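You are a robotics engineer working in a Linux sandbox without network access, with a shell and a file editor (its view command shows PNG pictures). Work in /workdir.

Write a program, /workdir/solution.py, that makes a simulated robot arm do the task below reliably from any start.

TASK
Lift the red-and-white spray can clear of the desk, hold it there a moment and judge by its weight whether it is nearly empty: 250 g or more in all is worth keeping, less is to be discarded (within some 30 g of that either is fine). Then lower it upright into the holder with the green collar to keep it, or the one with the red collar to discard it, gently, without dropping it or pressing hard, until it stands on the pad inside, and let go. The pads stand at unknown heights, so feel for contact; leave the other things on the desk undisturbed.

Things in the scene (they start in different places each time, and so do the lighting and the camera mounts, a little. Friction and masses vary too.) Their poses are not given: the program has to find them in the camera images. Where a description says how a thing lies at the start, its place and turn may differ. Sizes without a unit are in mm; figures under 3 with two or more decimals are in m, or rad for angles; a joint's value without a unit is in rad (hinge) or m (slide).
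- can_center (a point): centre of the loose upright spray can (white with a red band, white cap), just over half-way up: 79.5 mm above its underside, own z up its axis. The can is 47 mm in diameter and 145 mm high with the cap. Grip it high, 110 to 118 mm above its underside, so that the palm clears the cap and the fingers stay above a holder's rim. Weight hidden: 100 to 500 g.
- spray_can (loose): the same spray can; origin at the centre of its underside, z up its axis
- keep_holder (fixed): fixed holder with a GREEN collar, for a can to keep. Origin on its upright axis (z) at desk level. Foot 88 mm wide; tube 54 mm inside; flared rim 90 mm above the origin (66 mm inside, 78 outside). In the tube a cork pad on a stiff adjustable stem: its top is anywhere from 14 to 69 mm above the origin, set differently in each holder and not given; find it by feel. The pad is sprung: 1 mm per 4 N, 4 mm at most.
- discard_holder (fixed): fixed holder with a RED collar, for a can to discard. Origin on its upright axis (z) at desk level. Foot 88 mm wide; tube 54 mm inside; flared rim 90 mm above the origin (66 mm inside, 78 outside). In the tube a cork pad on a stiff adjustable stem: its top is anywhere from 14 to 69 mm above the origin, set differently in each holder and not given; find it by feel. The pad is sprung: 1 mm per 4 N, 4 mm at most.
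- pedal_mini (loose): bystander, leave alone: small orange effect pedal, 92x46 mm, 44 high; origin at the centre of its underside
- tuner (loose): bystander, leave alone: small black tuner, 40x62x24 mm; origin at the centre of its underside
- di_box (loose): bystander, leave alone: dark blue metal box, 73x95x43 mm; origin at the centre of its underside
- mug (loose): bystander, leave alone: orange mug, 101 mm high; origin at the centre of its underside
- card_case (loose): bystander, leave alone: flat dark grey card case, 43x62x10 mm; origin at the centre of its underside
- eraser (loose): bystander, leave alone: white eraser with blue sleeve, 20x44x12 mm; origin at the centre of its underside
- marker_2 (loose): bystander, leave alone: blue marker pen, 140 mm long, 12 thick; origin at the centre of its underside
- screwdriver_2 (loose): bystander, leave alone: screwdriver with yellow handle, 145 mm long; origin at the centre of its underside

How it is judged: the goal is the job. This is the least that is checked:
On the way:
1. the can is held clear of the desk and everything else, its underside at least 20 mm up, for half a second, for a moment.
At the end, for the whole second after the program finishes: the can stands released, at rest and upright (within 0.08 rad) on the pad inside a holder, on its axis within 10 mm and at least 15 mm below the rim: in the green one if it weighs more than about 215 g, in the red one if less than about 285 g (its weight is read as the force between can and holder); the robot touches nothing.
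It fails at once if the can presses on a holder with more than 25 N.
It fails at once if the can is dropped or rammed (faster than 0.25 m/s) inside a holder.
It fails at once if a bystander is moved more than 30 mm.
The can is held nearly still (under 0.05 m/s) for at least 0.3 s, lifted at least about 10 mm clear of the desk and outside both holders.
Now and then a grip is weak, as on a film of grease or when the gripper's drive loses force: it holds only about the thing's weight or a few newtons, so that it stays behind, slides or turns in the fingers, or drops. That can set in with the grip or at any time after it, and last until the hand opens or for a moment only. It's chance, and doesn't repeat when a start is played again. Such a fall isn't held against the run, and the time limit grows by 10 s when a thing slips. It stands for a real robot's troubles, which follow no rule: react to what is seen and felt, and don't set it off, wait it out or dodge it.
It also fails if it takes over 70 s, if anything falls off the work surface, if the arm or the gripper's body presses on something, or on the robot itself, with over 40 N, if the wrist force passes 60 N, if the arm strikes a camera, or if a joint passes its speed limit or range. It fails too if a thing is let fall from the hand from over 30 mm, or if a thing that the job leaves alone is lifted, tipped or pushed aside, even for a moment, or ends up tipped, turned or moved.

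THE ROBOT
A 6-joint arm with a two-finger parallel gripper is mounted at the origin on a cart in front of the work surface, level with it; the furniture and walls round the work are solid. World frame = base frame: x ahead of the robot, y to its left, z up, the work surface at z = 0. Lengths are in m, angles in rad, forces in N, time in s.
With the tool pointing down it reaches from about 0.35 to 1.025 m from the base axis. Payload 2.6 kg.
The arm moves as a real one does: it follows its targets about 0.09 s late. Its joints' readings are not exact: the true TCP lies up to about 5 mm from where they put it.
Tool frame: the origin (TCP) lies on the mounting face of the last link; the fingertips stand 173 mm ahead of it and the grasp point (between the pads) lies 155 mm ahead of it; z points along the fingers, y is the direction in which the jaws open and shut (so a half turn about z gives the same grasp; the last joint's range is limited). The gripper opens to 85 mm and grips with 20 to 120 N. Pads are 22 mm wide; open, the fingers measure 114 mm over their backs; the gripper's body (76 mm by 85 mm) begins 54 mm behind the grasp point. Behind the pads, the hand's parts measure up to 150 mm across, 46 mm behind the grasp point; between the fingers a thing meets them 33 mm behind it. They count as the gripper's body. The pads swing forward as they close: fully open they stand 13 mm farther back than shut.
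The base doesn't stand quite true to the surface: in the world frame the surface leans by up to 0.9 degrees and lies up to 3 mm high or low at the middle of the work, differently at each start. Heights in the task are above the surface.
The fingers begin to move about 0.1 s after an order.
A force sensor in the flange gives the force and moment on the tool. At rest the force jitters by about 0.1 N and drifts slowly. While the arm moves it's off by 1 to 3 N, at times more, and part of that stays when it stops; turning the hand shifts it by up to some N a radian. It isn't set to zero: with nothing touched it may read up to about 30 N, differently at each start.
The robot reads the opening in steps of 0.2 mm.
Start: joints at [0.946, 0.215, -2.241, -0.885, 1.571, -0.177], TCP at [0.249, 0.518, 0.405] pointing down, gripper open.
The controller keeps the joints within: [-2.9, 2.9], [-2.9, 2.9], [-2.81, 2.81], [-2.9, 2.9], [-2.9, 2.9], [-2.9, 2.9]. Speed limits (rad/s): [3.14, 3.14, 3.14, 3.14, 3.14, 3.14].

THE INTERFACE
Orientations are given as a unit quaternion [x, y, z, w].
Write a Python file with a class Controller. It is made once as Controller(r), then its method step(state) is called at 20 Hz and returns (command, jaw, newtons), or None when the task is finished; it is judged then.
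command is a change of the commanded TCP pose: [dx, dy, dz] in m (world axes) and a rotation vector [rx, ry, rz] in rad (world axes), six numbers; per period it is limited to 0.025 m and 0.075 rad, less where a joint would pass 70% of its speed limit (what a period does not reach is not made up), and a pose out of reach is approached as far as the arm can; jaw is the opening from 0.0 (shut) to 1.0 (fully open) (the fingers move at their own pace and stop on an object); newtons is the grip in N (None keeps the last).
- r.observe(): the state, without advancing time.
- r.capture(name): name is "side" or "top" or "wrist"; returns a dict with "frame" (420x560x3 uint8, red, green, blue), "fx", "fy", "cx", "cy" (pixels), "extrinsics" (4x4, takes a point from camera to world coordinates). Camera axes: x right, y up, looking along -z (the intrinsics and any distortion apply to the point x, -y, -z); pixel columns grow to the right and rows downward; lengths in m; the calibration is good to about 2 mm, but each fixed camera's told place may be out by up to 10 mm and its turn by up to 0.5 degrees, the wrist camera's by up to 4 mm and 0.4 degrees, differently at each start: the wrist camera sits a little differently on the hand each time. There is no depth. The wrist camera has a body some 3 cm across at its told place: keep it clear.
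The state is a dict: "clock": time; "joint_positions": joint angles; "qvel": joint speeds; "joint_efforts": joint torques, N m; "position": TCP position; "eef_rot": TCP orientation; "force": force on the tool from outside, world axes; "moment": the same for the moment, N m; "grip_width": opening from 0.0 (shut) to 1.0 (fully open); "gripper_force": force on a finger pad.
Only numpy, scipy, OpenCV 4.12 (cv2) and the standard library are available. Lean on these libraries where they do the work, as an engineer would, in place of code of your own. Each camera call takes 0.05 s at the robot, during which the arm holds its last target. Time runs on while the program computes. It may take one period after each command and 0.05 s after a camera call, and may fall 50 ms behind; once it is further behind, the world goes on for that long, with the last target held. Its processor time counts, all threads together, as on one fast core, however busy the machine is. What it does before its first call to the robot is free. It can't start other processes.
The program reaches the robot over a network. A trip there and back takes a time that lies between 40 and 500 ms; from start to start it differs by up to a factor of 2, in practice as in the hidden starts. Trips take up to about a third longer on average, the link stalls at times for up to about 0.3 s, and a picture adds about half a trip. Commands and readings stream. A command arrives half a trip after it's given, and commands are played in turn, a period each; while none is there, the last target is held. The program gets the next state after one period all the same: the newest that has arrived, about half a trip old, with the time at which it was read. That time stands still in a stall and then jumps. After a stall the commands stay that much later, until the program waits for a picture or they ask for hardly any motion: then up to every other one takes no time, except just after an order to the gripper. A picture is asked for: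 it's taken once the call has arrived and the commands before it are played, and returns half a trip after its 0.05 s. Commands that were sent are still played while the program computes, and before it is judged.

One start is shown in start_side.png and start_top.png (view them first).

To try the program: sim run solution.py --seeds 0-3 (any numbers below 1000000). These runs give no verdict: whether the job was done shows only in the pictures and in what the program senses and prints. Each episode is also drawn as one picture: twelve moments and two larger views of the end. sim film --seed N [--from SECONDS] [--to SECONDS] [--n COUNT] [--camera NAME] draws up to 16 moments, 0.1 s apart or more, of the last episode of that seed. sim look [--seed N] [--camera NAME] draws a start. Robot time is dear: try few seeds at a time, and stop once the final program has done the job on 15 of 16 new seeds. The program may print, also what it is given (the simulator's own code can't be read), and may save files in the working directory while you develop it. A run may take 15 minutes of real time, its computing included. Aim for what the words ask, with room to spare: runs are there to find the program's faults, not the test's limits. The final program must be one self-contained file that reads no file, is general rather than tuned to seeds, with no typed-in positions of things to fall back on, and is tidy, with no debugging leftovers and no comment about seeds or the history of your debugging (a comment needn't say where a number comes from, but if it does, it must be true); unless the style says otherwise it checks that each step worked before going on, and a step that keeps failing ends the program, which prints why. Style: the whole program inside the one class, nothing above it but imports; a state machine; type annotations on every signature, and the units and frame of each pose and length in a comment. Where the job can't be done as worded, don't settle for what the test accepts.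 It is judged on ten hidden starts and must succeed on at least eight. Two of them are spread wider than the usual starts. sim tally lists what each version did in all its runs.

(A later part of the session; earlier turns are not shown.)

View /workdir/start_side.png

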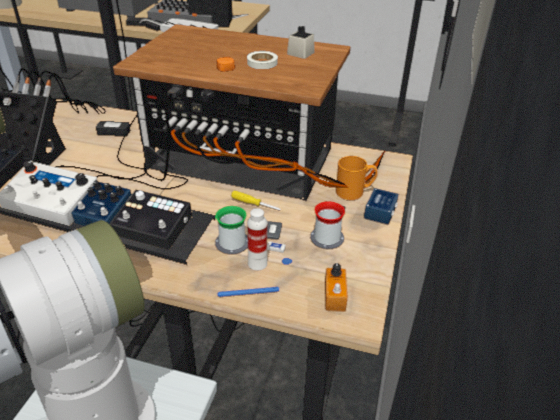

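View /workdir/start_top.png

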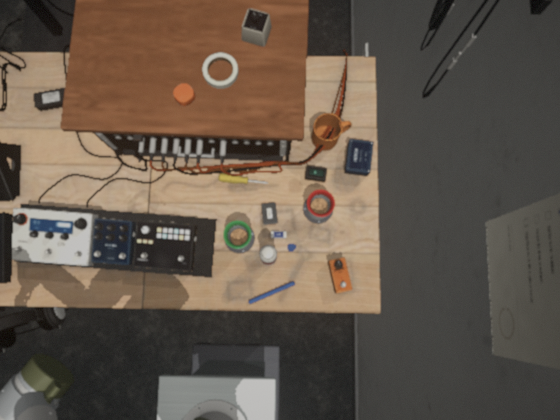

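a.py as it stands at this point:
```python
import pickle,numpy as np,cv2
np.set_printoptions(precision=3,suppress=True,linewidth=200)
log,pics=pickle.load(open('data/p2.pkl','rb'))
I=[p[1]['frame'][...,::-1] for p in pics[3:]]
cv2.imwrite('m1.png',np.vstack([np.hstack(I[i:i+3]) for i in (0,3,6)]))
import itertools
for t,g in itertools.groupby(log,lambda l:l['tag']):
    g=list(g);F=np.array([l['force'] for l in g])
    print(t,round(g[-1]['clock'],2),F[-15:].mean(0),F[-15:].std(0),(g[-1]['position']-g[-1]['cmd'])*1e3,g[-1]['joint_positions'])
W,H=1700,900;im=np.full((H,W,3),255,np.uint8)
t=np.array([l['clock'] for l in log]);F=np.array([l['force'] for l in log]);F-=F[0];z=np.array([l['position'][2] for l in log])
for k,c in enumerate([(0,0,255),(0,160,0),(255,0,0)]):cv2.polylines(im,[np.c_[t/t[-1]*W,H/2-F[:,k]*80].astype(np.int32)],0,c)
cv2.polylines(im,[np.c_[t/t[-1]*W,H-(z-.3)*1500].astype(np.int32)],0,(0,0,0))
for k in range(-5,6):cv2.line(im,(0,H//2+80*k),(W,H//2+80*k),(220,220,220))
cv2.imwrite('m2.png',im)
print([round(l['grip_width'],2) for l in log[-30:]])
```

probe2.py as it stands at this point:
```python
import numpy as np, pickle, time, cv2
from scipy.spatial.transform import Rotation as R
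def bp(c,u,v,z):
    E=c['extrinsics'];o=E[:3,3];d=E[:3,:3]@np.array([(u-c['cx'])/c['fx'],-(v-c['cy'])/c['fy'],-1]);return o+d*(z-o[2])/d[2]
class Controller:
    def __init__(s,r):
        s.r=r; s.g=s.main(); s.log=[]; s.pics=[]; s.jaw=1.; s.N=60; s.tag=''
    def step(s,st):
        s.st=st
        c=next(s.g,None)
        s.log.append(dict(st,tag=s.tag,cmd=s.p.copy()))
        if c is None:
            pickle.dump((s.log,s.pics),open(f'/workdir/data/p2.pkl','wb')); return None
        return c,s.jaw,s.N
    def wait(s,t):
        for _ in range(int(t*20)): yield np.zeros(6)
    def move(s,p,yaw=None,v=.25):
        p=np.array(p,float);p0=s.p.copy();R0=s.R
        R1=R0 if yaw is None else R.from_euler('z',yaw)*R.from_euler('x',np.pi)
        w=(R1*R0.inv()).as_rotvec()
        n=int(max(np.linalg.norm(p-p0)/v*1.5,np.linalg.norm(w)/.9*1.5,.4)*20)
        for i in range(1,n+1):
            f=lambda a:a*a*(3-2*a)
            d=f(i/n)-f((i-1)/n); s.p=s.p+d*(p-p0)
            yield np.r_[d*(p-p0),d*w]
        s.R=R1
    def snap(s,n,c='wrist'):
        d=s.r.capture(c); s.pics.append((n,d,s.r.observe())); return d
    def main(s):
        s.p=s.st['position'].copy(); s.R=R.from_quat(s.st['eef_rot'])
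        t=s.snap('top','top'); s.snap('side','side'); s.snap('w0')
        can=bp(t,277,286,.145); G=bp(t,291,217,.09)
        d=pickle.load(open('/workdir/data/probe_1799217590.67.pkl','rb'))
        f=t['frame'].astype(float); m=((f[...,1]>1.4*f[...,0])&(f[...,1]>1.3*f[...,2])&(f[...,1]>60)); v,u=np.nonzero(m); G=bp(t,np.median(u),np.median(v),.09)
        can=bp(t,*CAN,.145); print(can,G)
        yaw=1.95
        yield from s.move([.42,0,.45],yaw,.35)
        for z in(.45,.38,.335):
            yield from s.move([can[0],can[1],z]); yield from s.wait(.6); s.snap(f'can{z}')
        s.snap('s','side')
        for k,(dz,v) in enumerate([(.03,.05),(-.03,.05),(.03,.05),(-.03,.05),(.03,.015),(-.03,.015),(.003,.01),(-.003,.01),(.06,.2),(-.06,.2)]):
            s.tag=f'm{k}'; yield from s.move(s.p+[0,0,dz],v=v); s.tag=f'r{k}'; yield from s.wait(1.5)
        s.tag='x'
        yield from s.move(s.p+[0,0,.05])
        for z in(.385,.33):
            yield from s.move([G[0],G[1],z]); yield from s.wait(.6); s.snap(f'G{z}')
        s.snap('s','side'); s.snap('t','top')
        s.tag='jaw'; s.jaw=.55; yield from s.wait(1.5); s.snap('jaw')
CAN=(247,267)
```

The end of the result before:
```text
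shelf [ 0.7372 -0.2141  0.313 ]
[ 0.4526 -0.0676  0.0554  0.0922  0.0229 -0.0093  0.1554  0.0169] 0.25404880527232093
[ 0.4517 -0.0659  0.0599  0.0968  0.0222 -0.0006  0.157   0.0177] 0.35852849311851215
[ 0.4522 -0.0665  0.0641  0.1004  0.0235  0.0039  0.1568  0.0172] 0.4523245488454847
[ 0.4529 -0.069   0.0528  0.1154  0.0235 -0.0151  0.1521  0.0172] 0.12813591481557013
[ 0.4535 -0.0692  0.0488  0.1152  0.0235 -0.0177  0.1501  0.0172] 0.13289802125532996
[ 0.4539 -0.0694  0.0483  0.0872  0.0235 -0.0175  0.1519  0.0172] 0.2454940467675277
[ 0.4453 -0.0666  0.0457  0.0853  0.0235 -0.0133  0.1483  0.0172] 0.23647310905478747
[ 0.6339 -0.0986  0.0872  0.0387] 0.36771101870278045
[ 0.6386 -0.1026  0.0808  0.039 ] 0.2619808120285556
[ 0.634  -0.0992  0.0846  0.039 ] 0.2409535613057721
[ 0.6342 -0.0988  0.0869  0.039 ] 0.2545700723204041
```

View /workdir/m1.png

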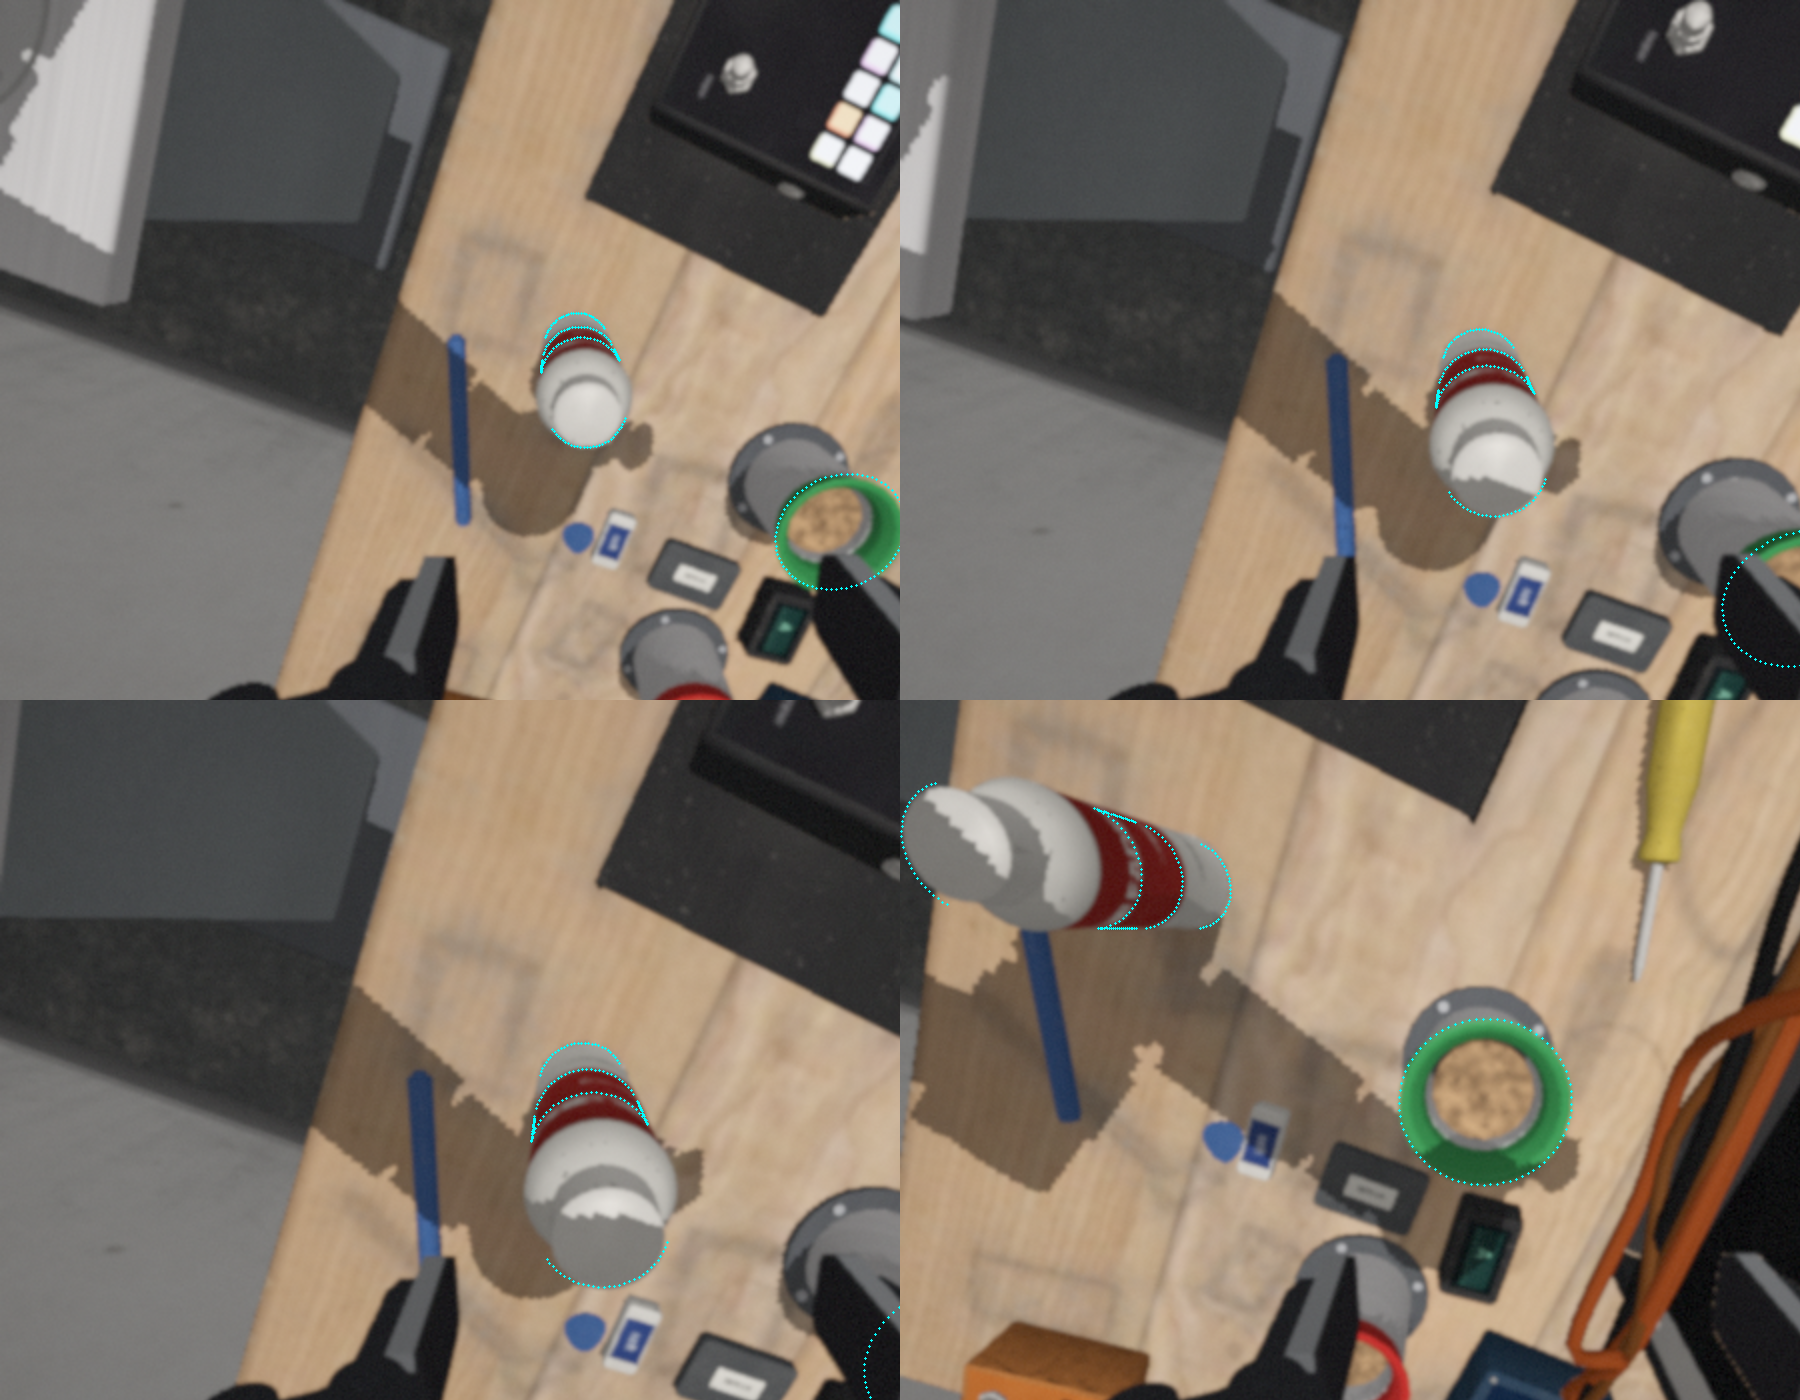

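```bash
cd /workdir; cat > d.py <<'E'
exec(open('c.py').read().split("C=[pics")[0])
O=[]
for c,(x,y) in[(pics[1][1],(.4535,-.069)),(pics[10][1] if 0 else pics[9][1],(.4535,-.069))]:
    k=8;im=cv2.resize(c['frame'][...,::-1],None,fx=k,fy=k,interpolation=cv2.INTER_CUBIC)
    o=c['extrinsics'][:3,3];a0=np.arctan2(o[1]-y,o[0]-x)
    for z,r in[(0,.0235),(.05,.0235),(.11,.0235),(.145,.017)]:
        for u in proj(c,circ(x,y,z,r,a0+np.linspace(-1.6,1.6,20)*(2 if z>.14 else 1))): cv2.circle(im,tuple((u*k+k/2).round().astype(int)),2,(255,255,0),-1)
    u=(proj(c,np.array([x,y,.07]))*k).astype(int);O.append(im[u[1]-350:u[1]+350,u[0]-250:u[0]+250])
cv2.imwrite('m1.png',np.hstack(O))
C=[pics[i][1] for i in(3,4,5,7)]
_red=red
def red(f): return cv2.morphologyEx(_red(f),cv2.MORPH_CLOSE,cv2.getStructuringElement(cv2.MORPH_ELLIPSE,(7,7)))
p=fit(C[:3],arcs,[.453,-.069,.05,.115,.0235,-.015,.15,.017])
_proj=proj
for k1 in(-.1,-.06,-.03,0,.03,.06):
    def proj(c,P):
        u=_proj(c,P);m=np.array([c['cx'],c['cy']]);d=(u-m)/c['fx'];return m+d*c['fx']*(1+k1*(d*d).sum(-1,keepdims=True))
    print(k1);fit(C,arcs,p);fit([pics[i][1] for i in(3,4,7,8)],ring,[.636,-.099,.087,.039])
E
python3 d.py
```

View /workdir/m1.png

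```text
shelf [ 0.7372 -0.2141  0.313 ]
[ 0.4525 -0.0673  0.0573  0.1224  0.0229 -0.0071  0.1559  0.0169] 0.2501430258655973
-0.1
[ 0.4503 -0.0635  0.0694  0.1339  0.0214  0.0084  0.1603  0.0187] 0.37406387971940225
[ 0.6333 -0.0973  0.0917  0.0382] 0.23360650174272668
-0.06
[ 0.4509 -0.0645  0.0657  0.1303  0.0218  0.0051  0.1591  0.0182] 0.3540527063249934
[ 0.6332 -0.0973  0.0922  0.0381] 0.3064136139520346
-0.03
[ 0.4514 -0.0653  0.0629  0.1276  0.0221  0.0025  0.1581  0.0178] 0.36347859110959596
[ 0.633  -0.0971  0.0931  0.0379] 0.34371056026050634
0
[ 0.4518 -0.0659  0.0604  0.1251  0.0223  0.      0.1576  0.0174] 0.3657223007200357
[ 0.6337 -0.0984  0.0881  0.0386] 0.3411043230308737
0.03
[ 0.4521 -0.0666  0.0578  0.1225  0.0225 -0.003   0.1564  0.0173] 0.32013475471723185
[ 0.6343 -0.0996  0.0838  0.0392] 0.38691265357251026
0.06
[ 0.4524 -0.0672  0.0552  0.1198  0.0226 -0.0061  0.1553  0.0172] 0.25761228734989694
[ 0.6351 -0.1009  0.0791  0.0399] 0.3916793284628588
```

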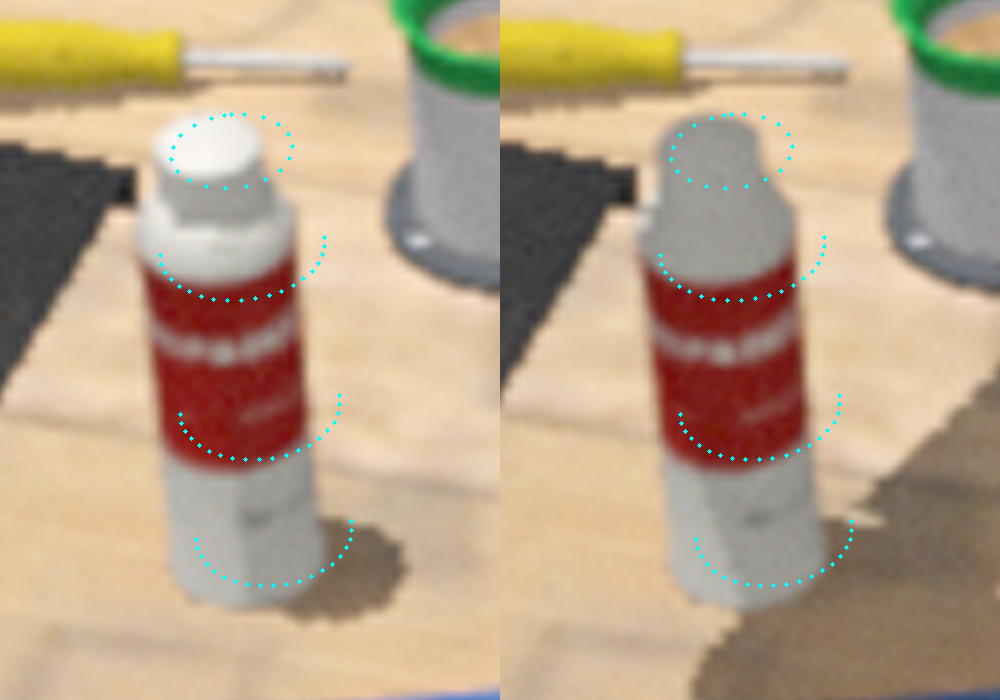

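```bash
cd /workdir; cat > d.py <<'E'
exec(open('c.py').read().split("C=[pics")[0])
d=pickle.load(open('data/probe_1799217589.36.pkl','rb'))
def bp(c,u,v,z):
    o,d=ray(c,u,v);return o+d*(z-o[2])/d[2]
O=[]
s1=d['side'];s0=pics[1][1]
for c,(u,v),z,mod in[(s1,(231.3,204.3),.145,0),(s1,(357.7,216.7),.09,1),(s0,(258,191),.09,1)]:
    x,y,_=bp(c,u,v,z)
    k=8;im=cv2.resize(c['frame'][...,::-1],None,fx=k,fy=k,interpolation=cv2.INTER_CUBIC)
    o=c['extrinsics'][:3,3];a0=np.arctan2(o[1]-y,o[0]-x)
    for z,r in[[(0,.0235),(.05,.0235),(.11,.0235),(.145,.017)],[(0,.044),(.09,.039)]][mod]:
        for u in proj(c,circ(x,y,z,r,a0+np.linspace(-1.6,1.6,20)*(2 if z>.14 or mod else 1))): cv2.circle(im,tuple((u*k+k/2).round().astype(int)),2,(255,255,0),-1)
    u=(proj(c,np.array([x,y,.07]))*k).astype(int);O.append(im[u[1]-350:u[1]+350,u[0]-250:u[0]+250])
cv2.imwrite('m1.png',np.hstack(O))
E
python3 d.py
```

View /workdir/m1.png

```text
shelf [ 0.7372 -0.2141  0.313 ]
```

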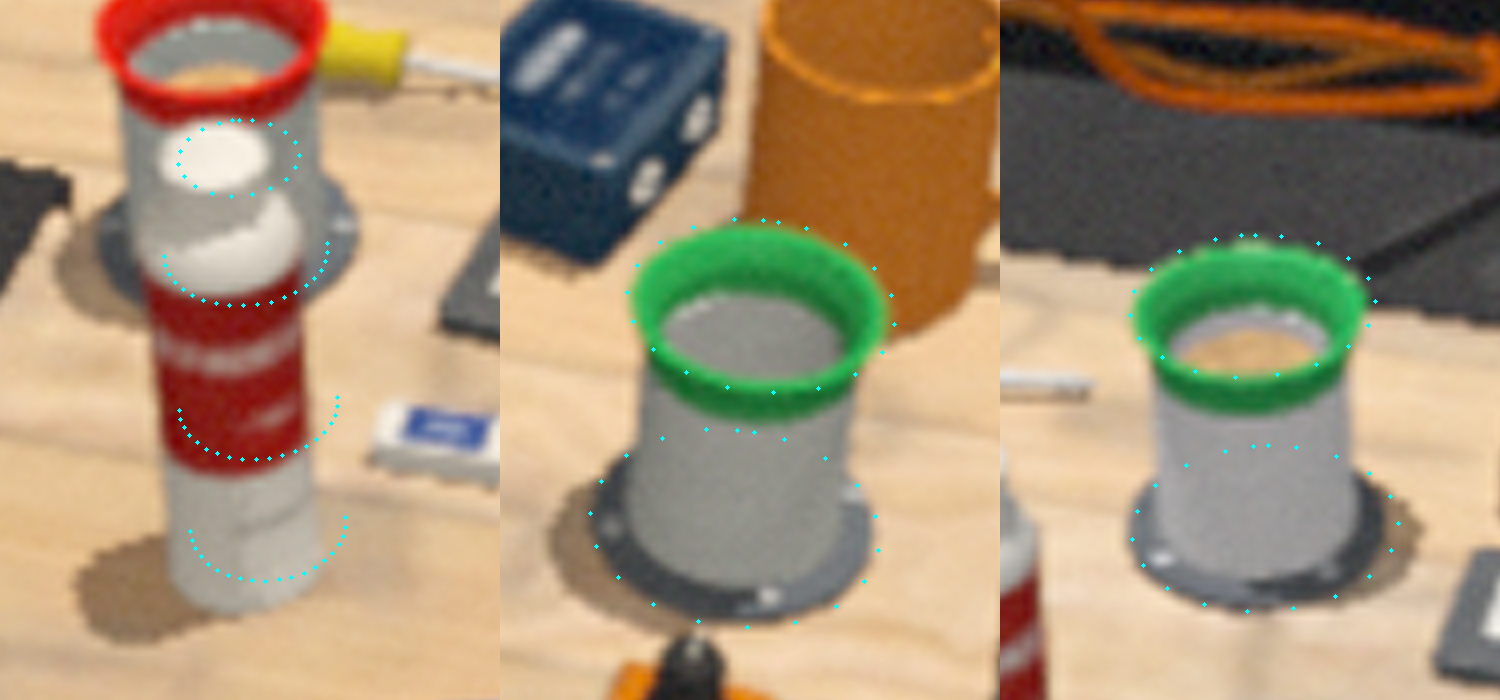

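```bash
cd /workdir; python3 - <<'E'
s=open('probe2.py').read().split("    def main(s):")[0].replace('p2.pkl','p3.pkl').replace("yaw=None,v=.25","yaw=None,v=.25,tilt=0").replace("R.from_euler('x',np.pi)","R.from_euler('y',tilt)*R.from_euler('x',np.pi)")
s+='''    def main(s):
        s.p=s.st['position'].copy(); s.R=R.from_quat(s.st['eef_rot'])
        c=np.array([.453,-.068,0]);G=np.array([.634,-.099,0])
        yield from s.move([.42,.15,.42],1.57,.35)
        yield from s.move(c+[0,.20,.30],1.57,tilt=.55); yield from s.wait(.6); s.snap('a')
        yield from s.move(c+[0,.14,.36],1.57,tilt=.3); yield from s.wait(.6); s.snap('a')
        yield from s.move(c+[0,0,.42],1.57); yield from s.wait(.5); s.snap('a')
        yield from s.move(c+[0,0,.42],0); yield from s.wait(.5); s.snap('a')
        yield from s.move(c+[0,0,.42],2.2)
        yield from s.move(c+[0,0,.34]); yield from s.wait(.6); s.snap('a')
        yield from s.move(c+[0,0,.29],v=.1); yield from s.wait(.6); s.snap('a')
        f0=s.st['force'][2]; s.tag='touch'
        while s.p[2]>.250 and s.st['force'][2]-f0<3:
            s.p[2]-=.0003; yield np.array([0,0,-.0003,0,0,0])
        print('touch',s.st['position'],s.st['force'][2]-f0)
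        yield from s.wait(.3)
        s.tag='up'; z=max(s.p[2]+.004,.268)
        yield from s.move(c+[0,0,z],v=.05); s.tag='tare'; yield from s.wait(1.2); s.snap('pre')
        s.tag='close'; s.jaw=0; s.N=60; yield from s.wait(1.5); s.snap('grip'); s.snap('s','side')
        s.tag='lift'; yield from s.move(s.p+[0,0,.03],v=.05); s.tag='weigh'; yield from s.wait(1.5); s.snap('lift')
        s.tag='carry'; yield from s.move(s.p+[0,0,.09],v=.2); yield from s.move(G+[0,0,s.p[2]]); yield from s.wait(.6); s.snap('over')
        yield from s.move(c+[0,0,s.p[2]]); yield from s.move(c+[0,0,z+.005],v=.15); s.tag='down'
        yield from s.move(c+[0,0,z],v=.01); yield from s.wait(.5); s.jaw=1; s.tag='open'; yield from s.wait(1)
'''
open('probe3.py','w').write(s)
E
sim run probe3.py --seeds 0;cat > a.py <<'E'
import pickle,numpy as np,cv2,itertools
np.set_printoptions(precision=3,suppress=True,linewidth=200)
log,pics=pickle.load(open('data/p3.pkl','rb'))
I=[p[1]['frame'][...,::-1] for p in pics];I+=[I[0]*0]*(12-len(I))
cv2.imwrite('m1.png',np.vstack([np.hstack(I[i:i+3]) for i in (0,3,6,9)]))
for t,g in itertools.groupby(log,lambda l:l['tag']):
    g=list(g);F=np.array([l['force'] for l in g])
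    print(t,round(g[-1]['clock'],2),F[-15:].mean(0),F[-15:].std(0),g[-1]['position']*1e3,g[-1]['grip_width']*85,g[-1]['gripper_force'])
for t in('touch','up','close','lift','down'):
  print(t)
  for l in [l for l in log if l['tag']==t][-22 if t!='close' else 0:][:22]: print(round(l['clock'],3),round(l['position'][2]*1e3,2),round(l['cmd'][2]*1e3,2),l['force'],l['moment'],round(l['grip_width']*85,1),round(l['gripper_force'],1))
E
python3 a.py
```

View /workdir/m1.png

```text
seed 0: ran (38.18 s)
  peaks (forces smoothed over 0.04 s; joint_speed as a share of its limit): {'wrist_N': 6.33, 'joint_speed': 0.38}
  printed:
    touch [ 0.45316606 -0.06777121  0.25220099] 0.6453027917225338
seed 0 drawn, picture: /workdir/pics/film_4_0.png
1 run
 15.93 [-2.979  3.196 -8.957] [0.504 0.352 0.287] [453.298 -67.529 290.633] 85.07564402810304 0.0
touch 23.17 [-3.182  3.254 -8.511] [0.265 0.411 0.234] [453.092 -67.753 250.819] 85.07564402810304 0.0
up 23.67 [-3.383  3.197 -8.878] [0.382 0.19  0.566] [453.136 -67.831 258.326] 85.07564402810304 0.0
tare 24.87 [-2.998  3.221 -9.1  ] [0.239 0.189 0.191] [452.868 -67.658 269.172] 85.07564402810304 0.0
close 26.6 [-3.206  2.78  -5.861] [0.144 0.159 0.195] [453.44  -67.902 269.651] 45.685011709601866 61.84249520301819
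lift 27.92 [-3.161  3.103 -8.48 ] [0.476 0.434 3.094] [453.048 -67.707 292.705] 45.685011709601866 61.63919806480408
weigh 29.42 [ -2.988   3.191 -10.559] [0.138 0.234 0.248] [453.372 -67.856 299.419] 45.685011709601866 61.64005994796753
carry 34.51 [-3.069  2.999 -9.804] [0.413 0.306 0.556] [455.013 -68.244 290.793] 45.685011709601866 61.53581500053406
down 35.71 [-3.598  3.261 -8.106] [0.59  0.29  2.232] [453.448 -67.819 269.659] 45.685011709601866 61.56560182571411
open 36.76 [-3.035  3.183 -8.499] [0.159 0.184 0.201] [453.196 -67.76  269.012] 85.07564402810304 0.0
touch
22.117 257.03 254.3 [-3.083  3.171 -8.439] [ 0.135  0.033 -0.039] 85.1 0.0
22.167 256.73 254.0 [-3.408  3.249 -8.471] [ 0.13   0.032 -0.046] 85.1 0.0
22.217 256.43 253.7 [-3.166  3.303 -8.509] [ 0.142  0.037 -0.046] 85.1 0.0
22.267 256.13 253.4 [-3.417  3.611 -8.375] [ 0.146  0.047 -0.041] 85.1 0.0
22.317 255.83 253.1 [-3.281  3.67  -8.333] [ 0.135  0.035 -0.041] 85.1 0.0
22.367 255.53 252.8 [-3.191  4.114 -8.231] [ 0.148  0.04  -0.037] 85.1 0.0
22.417 255.23 252.5 [-3.255  3.536 -8.446] [ 0.147  0.042 -0.042] 85.1 0.0
22.467 254.92 252.2 [-3.412  3.525 -8.761] [ 0.145  0.041 -0.042] 85.1 0.0
22.517 254.62 251.9 [-3.261  3.982 -8.345] [ 0.145  0.03  -0.042] 85.1 0.0
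22.567 254.32 251.6 [-2.972  3.057 -8.366] [ 0.136  0.035 -0.042] 85.1 0.0
22.617 254.02 251.3 [-3.33   3.222 -8.473] [ 0.128  0.031 -0.044] 85.1 0.0
22.667 253.72 251.0 [-3.493  2.817 -8.637] [ 0.131  0.03  -0.038] 85.1 0.0
22.717 253.41 250.7 [-3.05   2.992 -8.659] [ 0.126  0.023 -0.036] 85.1 0.0
22.767 253.11 250.4 [-3.171  3.219 -8.472] [ 0.134  0.027 -0.045] 85.1 0.0
22.817 252.81 250.1 [-2.756  3.95  -9.003] [ 0.149  0.034 -0.034] 85.1 0.0
22.867 252.51 249.8 [-2.556  3.953 -8.473] [ 0.142  0.032 -0.035] 85.1 0.0
22.917 252.2 249.8 [-3.131  3.439 -8.36 ] [ 0.143  0.032 -0.04 ] 85.1 0.0
22.967 251.9 249.8 [-3.408  2.813 -8.606] [ 0.129  0.032 -0.041] 85.1 0.0
23.017 251.59 249.8 [-3.308  3.128 -8.016] [ 0.125  0.035 -0.033] 85.1 0.0
23.067 251.29 249.8 [-3.594  2.746 -8.225] [ 0.109  0.038 -0.036] 85.1 0.0
23.117 250.97 249.8 [-3.119  2.926 -8.491] [ 0.119  0.04  -0.036] 85.1 0.0
23.167 250.82 249.8 [-3.168  3.04  -8.774] [ 0.126  0.041 -0.042] 85.1 0.0
up
23.217 250.87 250.31 [-3.311  3.337 -8.54 ] [ 0.126  0.036 -0.035] 85.1 0.0
23.267 250.91 251.69 [-3.166  3.136 -8.669] [ 0.125  0.04  -0.032] 85.1 0.0
23.317 250.89 253.73 [-3.264  3.334 -8.385] [ 0.127  0.044 -0.042] 85.1 0.0
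23.367 250.9 256.21 [-3.133  3.253 -8.081] [ 0.131  0.042 -0.038] 85.1 0.0
23.417 250.9 258.9 [-3.522  3.296 -8.416] [ 0.135  0.041 -0.043] 85.1 0.0
23.467 250.89 261.59 [-3.367  3.058 -8.619] [ 0.129  0.042 -0.041] 85.1 0.0
23.517 251.2 264.07 [-3.418  3.518 -9.211] [ 0.118  0.033 -0.033] 85.1 0.0
23.567 252.62 266.11 [-2.765  2.784 -9.643] [ 0.114  0.036 -0.032] 85.1 0.0
23.617 255.14 267.49 [-3.555  3.176 -9.862] [ 0.13   0.043 -0.033] 85.1 0.0
23.667 258.33 268.0 [-4.33   3.077 -9.352] [ 0.12   0.038 -0.033] 85.1 0.0
close
24.917 269.19 268.0 [-3.254  3.322 -8.869] [ 0.132  0.03  -0.042] 85.1 0.0
25.2 269.19 268.0 [-3.137  3.32  -8.912] [ 0.137  0.033 -0.035] 85.1 0.0
25.25 269.19 268.0 [-3.072  3.055 -9.051] [ 0.137  0.035 -0.036] 85.1 0.0
25.3 269.19 268.0 [-3.069  3.196 -8.957] [ 0.133  0.03  -0.038] 85.1 0.0
25.35 269.19 268.0 [-3.478  3.158 -9.004] [ 0.133  0.034 -0.045] 85.1 0.0
25.4 269.2 268.0 [-3.054  2.946 -9.082] [ 0.132  0.024 -0.039] 82.6 0.0
25.45 269.19 268.0 [-3.112  3.265 -8.892] [ 0.14   0.031 -0.041] 76.1 0.0
25.5 269.18 268.0 [-3.347  3.59  -9.062] [ 0.139  0.038 -0.041] 69.4 0.0
25.55 269.27 268.0 [-3.292  2.759 -8.941] [ 0.132  0.037 -0.039] 62.3 0.0
25.6 269.37 268.0 [-3.112  2.753 -8.926] [ 0.125  0.025 -0.04 ] 55.0 0.0
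25.65 269.36 268.0 [-2.979  3.105 -8.902] [ 0.138  0.026 -0.034] 47.5 0.0
25.7 269.68 268.0 [-3.067  2.214 -9.633] [ 0.085  0.033 -0.036] 45.7 61.7
25.75 269.65 268.0 [-3.241  2.716 -6.531] [ 0.145  0.14  -0.032] 45.7 61.9
25.8 269.65 268.0 [-3.688  2.757 -5.217] [ 0.061  0.048 -0.046] 45.7 61.8
25.85 269.65 268.0 [-3.321  2.823 -5.473] [ 0.114  0.015 -0.03 ] 45.7 61.8
25.9 269.65 268.0 [-3.337  3.022 -6.077] [ 0.073  0.074 -0.041] 45.7 61.8
25.95 269.65 268.0 [-3.127  2.947 -5.991] [ 0.097  0.044 -0.027] 45.7 61.8
26.0 269.65 268.0 [-3.025  2.876 -5.837] [ 0.088  0.041 -0.036] 45.7 61.8
26.05 269.65 268.0 [-3.16   2.859 -5.583] [ 0.079  0.046 -0.035] 45.7 61.8
26.1 269.65 268.0 [-3.3    2.714 -5.493] [ 0.094  0.05  -0.034] 45.7 61.8
26.15 269.65 268.0 [-3.278  2.574 -5.853] [ 0.094  0.046 -0.041] 45.7 61.8
26.2 269.65 268.0 [-3.475  2.634 -5.836] [ 0.09   0.048 -0.036] 45.7 61.8
lift
26.65 269.65 268.3 [-3.081  2.581 -5.915] [ 0.087  0.049 -0.035] 45.7 61.8
27.167 269.65 269.15 [-3.275  2.643 -6.023] [ 0.091  0.047 -0.034] 45.7 61.8
27.217 269.65 270.47 [-3.296  2.642 -6.011] [ 0.087  0.049 -0.027] 45.7 61.8
27.267 269.65 272.2 [-3.322  2.902 -5.651] [ 0.078  0.048 -0.031] 45.7 61.8
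27.317 269.65 274.26 [-3.324  2.781 -5.696] [ 0.085  0.043 -0.039] 45.7 61.8
27.367 269.63 276.57 [-2.879  2.437 -2.052] [ 0.09   0.015 -0.026] 45.7 61.8
27.417 269.63 279.07 [-1.557  2.483 -2.934] [ 0.07  -0.395 -0.054] 45.7 61.8
27.467 269.68 281.68 [-2.886  3.011 -7.649] [ 0.052 -0.196 -0.045] 45.7 61.6
27.517 270.11 284.32 [ -3.512   4.066 -11.145] [ 0.152  0.092 -0.041] 45.7 61.7
27.567 272.29 286.93 [ -3.212   3.271 -10.837] [ 0.13   0.026 -0.042] 45.7 61.6
27.617 275.33 289.43 [ -3.538   3.6   -10.612] [ 0.122  0.024 -0.049] 45.7 61.6
27.667 278.27 291.74 [ -3.641   3.34  -11.053] [ 0.142  0.025 -0.035] 45.7 61.6
27.717 281.4 293.8 [ -3.277   3.33  -11.159] [ 0.113  0.021 -0.038] 45.7 61.6
27.767 284.5 295.53 [ -3.314   3.457 -10.465] [ 0.134  0.022 -0.038] 45.7 61.6
27.817 287.44 296.85 [ -3.118   3.426 -10.711] [ 0.128  0.034 -0.045] 45.7 61.6
27.867 290.19 297.7 [ -3.41    2.928 -10.581] [ 0.139  0.023 -0.037] 45.7 61.6
27.917 292.7 298.0 [ -3.122   2.868 -10.637] [ 0.131  0.035 -0.043] 45.7 61.6
down
34.658 278.14 272.41 [ -3.509   3.885 -10.153] [ 0.148  0.034 -0.039] 45.7 61.5
34.708 275.9 272.01 [ -3.296   3.044 -10.617] [ 0.128  0.037 -0.049] 45.7 61.5
34.758 274.78 271.54 [ -2.781   3.079 -10.666] [ 0.119  0.04  -0.034] 45.7 61.5
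34.808 274.69 271.03 [ -2.813   3.076 -10.387] [ 0.125  0.043 -0.032] 45.7 61.5
34.858 274.89 270.5 [-3.033  3.251 -9.979] [ 0.112  0.024 -0.035] 45.7 61.5
34.908 274.8 269.97 [ -3.056   3.004 -10.061] [ 0.12   0.037 -0.033] 45.7 61.5
34.958 274.41 269.46 [ -2.837   2.774 -10.457] [ 0.13   0.021 -0.038] 45.7 61.5
35.008 273.81 268.99 [ -2.94    3.151 -10.738] [ 0.13   0.028 -0.045] 45.7 61.5
35.058 273.11 268.59 [ -2.992   3.154 -10.436] [ 0.13   0.024 -0.042] 45.7 61.5
35.108 272.38 268.28 [ -2.396   3.282 -10.624] [ 0.139  0.014 -0.036] 45.7 61.5
35.158 271.67 268.07 [ -2.815   2.795 -10.687] [ 0.131  0.033 -0.032] 45.7 61.5
35.208 271.01 268.0 [ -3.382   3.388 -10.323] [ 0.13   0.039 -0.041] 45.7 61.5
35.258 270.42 268.0 [ -3.29    2.604 -10.054] [ 0.118  0.042 -0.045] 45.7 61.5
35.308 269.92 268.0 [-4.074  3.333 -9.764] [ 0.124  0.047 -0.041] 45.7 61.5
35.358 269.66 268.0 [-3.337  2.942 -8.43 ] [ 0.104  0.055 -0.035] 45.7 61.6
35.408 269.66 268.0 [-4.154  3.386 -6.107] [ 0.17   0.303 -0.045] 45.7 61.6
35.458 269.66 268.0 [-4.327  3.662 -5.767] [ 0.236  0.306 -0.044] 45.7 61.6
35.508 269.66 268.0 [-3.947  3.579 -5.809] [ 0.244  0.297 -0.048] 45.7 61.6
35.558 269.66 268.0 [-4.206  3.279 -5.469] [ 0.254  0.31  -0.039] 45.7 61.6
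35.608 269.66 268.0 [-4.056  3.392 -5.876] [ 0.257  0.288 -0.047] 45.7 61.6
35.658 269.66 268.0 [-3.956  3.669 -5.709] [ 0.257  0.301 -0.045] 45.7 61.6
35.708 269.66 268.0 [-4.103  3.299 -5.792] [ 0.266  0.293 -0.047] 45.7 61.6
```

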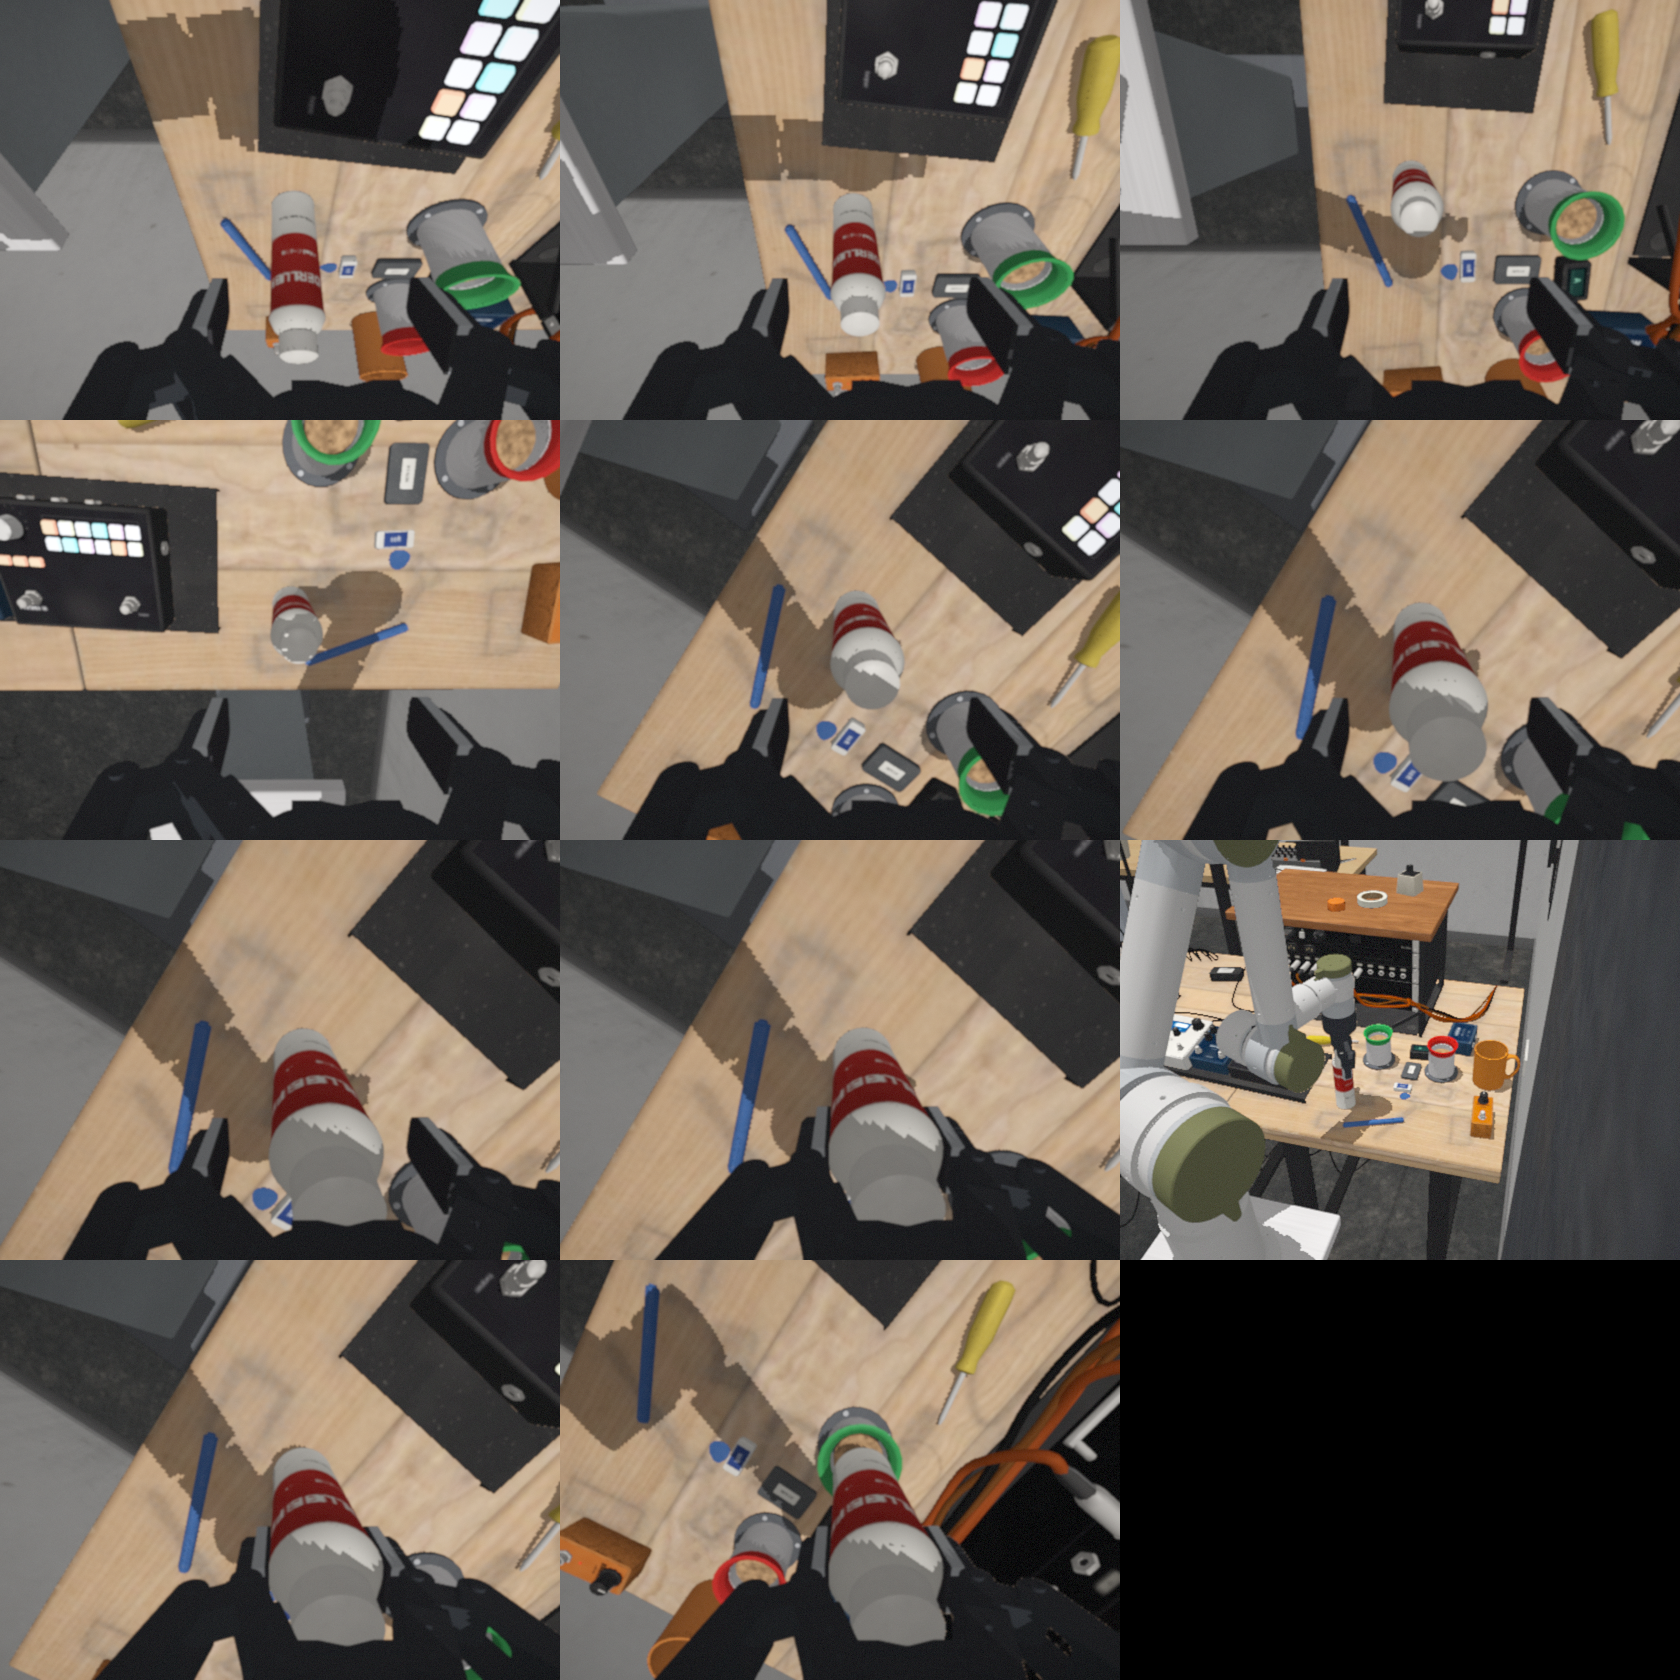

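```bash
cd /workdir; cat > e.py <<'E'
exec(open('c.py').read().split("C=[pics")[0])
from scipy.spatial.transform import Rotation as R
l3,p3=pickle.load(open('data/p3.pkl','rb'))
C=[pics[i][1] for i in(3,4,5,7)]+[p3[i][1] for i in range(7)]
G=[pics[i][1] for i in(3,7,8)]+[p3[i][1] for i in (0,1,2)]
_red=red
def red(f): return cv2.morphologyEx(_red(f),cv2.MORPH_CLOSE,cv2.getStructuringElement(cv2.MORPH_ELLIPSE,(7,7)))
_proj=proj
# p: can8, ring4, cam6, k1, tilt2
def view(c,p):
    D=np.eye(4);D[:3,3]=p[12:15];D[:3,:3]=R.from_rotvec(p[15:18]).as_matrix();return dict(c,extrinsics=c['extrinsics']@D)
def pj(c,P,p):
    u=_proj(c,P);m=np.array([c['cx'],c['cy']]);d=(u-m)/c['fx'];return m+d*c['fx']*(1+p[18]*(d*d).sum(-1,keepdims=True))
def allc(p):
    out=[]
    for j,c in enumerate(C):
        v=view(c,p)
        for i,(L,I,F) in enumerate(zip(*arcs(v,p[:8]))):
            if i==5 and j in(4,5,10): continue
            sh=lambda P:P+P[:,2:]*np.r_[p[19:21],0]
            out.append((c,pj(v,sh(L),p),pj(v,sh(I),p),F))
    for c in G:
        v=view(c,p);(L,),(I,),(F,)=ring(v,p[8:12]);out.append((c,pj(v,L,p),pj(v,I,p),F))
    return out
p=np.r_[.4525,-.0673,.053,.119,.023,-.004,.154,.017,.634,-.099,.087,.039,np.zeros(9)]
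for w in(6,5,4,3,2,2):
    D=[]
    for c,u,I,F in allc(p):
        tg=np.gradient(u,axis=0);n=tg[:,::-1]*[1,-1];n/=np.linalg.norm(n,axis=1)[:,None];n*=np.sign(((u-I)*n).sum(1))[:,None]
        k=np.arange(-w,w+.1,.125);q=u[:,None]+k[:,None]*n[:,None]
        v=map_coordinates(cv2.GaussianBlur(F(c['frame']),(0,0),.7),[q[...,1],q[...,0]],order=3);g=-np.gradient(v,.125,axis=1);j=g.argmax(1)
        D.append((u+k[j,None]*n,n,g.max(1)>4))
    res=lambda p:np.concatenate([((a[1]-e)*n).sum(1)*ok for a,(e,n,ok) in zip(allc(p),D)]+[p[12:15]/.003,p[15:18]/.004,p[19:]/.008])
    o=least_squares(res,p,loss='cauchy',f_scale=.5,x_scale='jac',max_nfev=25);p=o.x;print(p,np.median(abs(o.fun)))
O=[]
for c in C[3:]:
    im=cv2.resize(c['frame'][...,::-1],None,fx=2,fy=2)
    for a in allc(p):
        if a[0] is c:
            for u in a[1]: cv2.circle(im,tuple((u*2+.5).round().astype(int)),1,(255,255,0),-1)
    O.append(im[250:800,450:850] if c is not C[3] else im[:550,:400])
cv2.imwrite('m1.png',np.vstack([np.hstack(O[:4]),np.hstack(O[4:])]))
E
python3 e.py
```

View /workdir/m1.png

```text
shelf [ 0.7372 -0.2141  0.313 ]
[ 0.4502 -0.0642  0.0642  0.129   0.0224  0.0063  0.162   0.0164  0.6312 -0.0958  0.0964  0.0379 -0.0033  0.0003  0.0042  0.0009 -0.0087  0.0053 -0.0052  0.0021 -0.0068] 0.3127330099972961
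[ 0.4505 -0.0642  0.0657  0.1323  0.0226  0.0071  0.1648  0.0159  0.6315 -0.0957  0.0977  0.038  -0.0033 -0.0004  0.0057  0.002  -0.0095  0.0057 -0.0033  0.0009 -0.0059] 0.32989538487285264
[ 0.4505 -0.0642  0.0658  0.1323  0.0226  0.0071  0.1649  0.0159  0.6315 -0.0958  0.0977  0.038  -0.0033 -0.0004  0.0058  0.0021 -0.0095  0.0056 -0.0026  0.001  -0.0057] 0.3327636348292322
[ 0.4505 -0.0642  0.0658  0.1323  0.0226  0.0071  0.1649  0.0159  0.6315 -0.0958  0.0977  0.038  -0.0033 -0.0004  0.0058  0.002  -0.0095  0.0055 -0.0021  0.0009 -0.0058] 0.3380081747887229
[ 0.4505 -0.0642  0.0655  0.1322  0.0226  0.007   0.1645  0.0159  0.6314 -0.0957  0.0975  0.038  -0.0034 -0.0003  0.0056  0.002  -0.0096  0.0056 -0.0019  0.0011 -0.0059] 0.295054083861902
[ 0.4505 -0.0642  0.0657  0.1323  0.0226  0.0071  0.1647  0.016   0.6315 -0.0957  0.0976  0.038  -0.0033 -0.0004  0.0057  0.0021 -0.0095  0.0055 -0.002   0.001  -0.006 ] 0.33597110499847826
```

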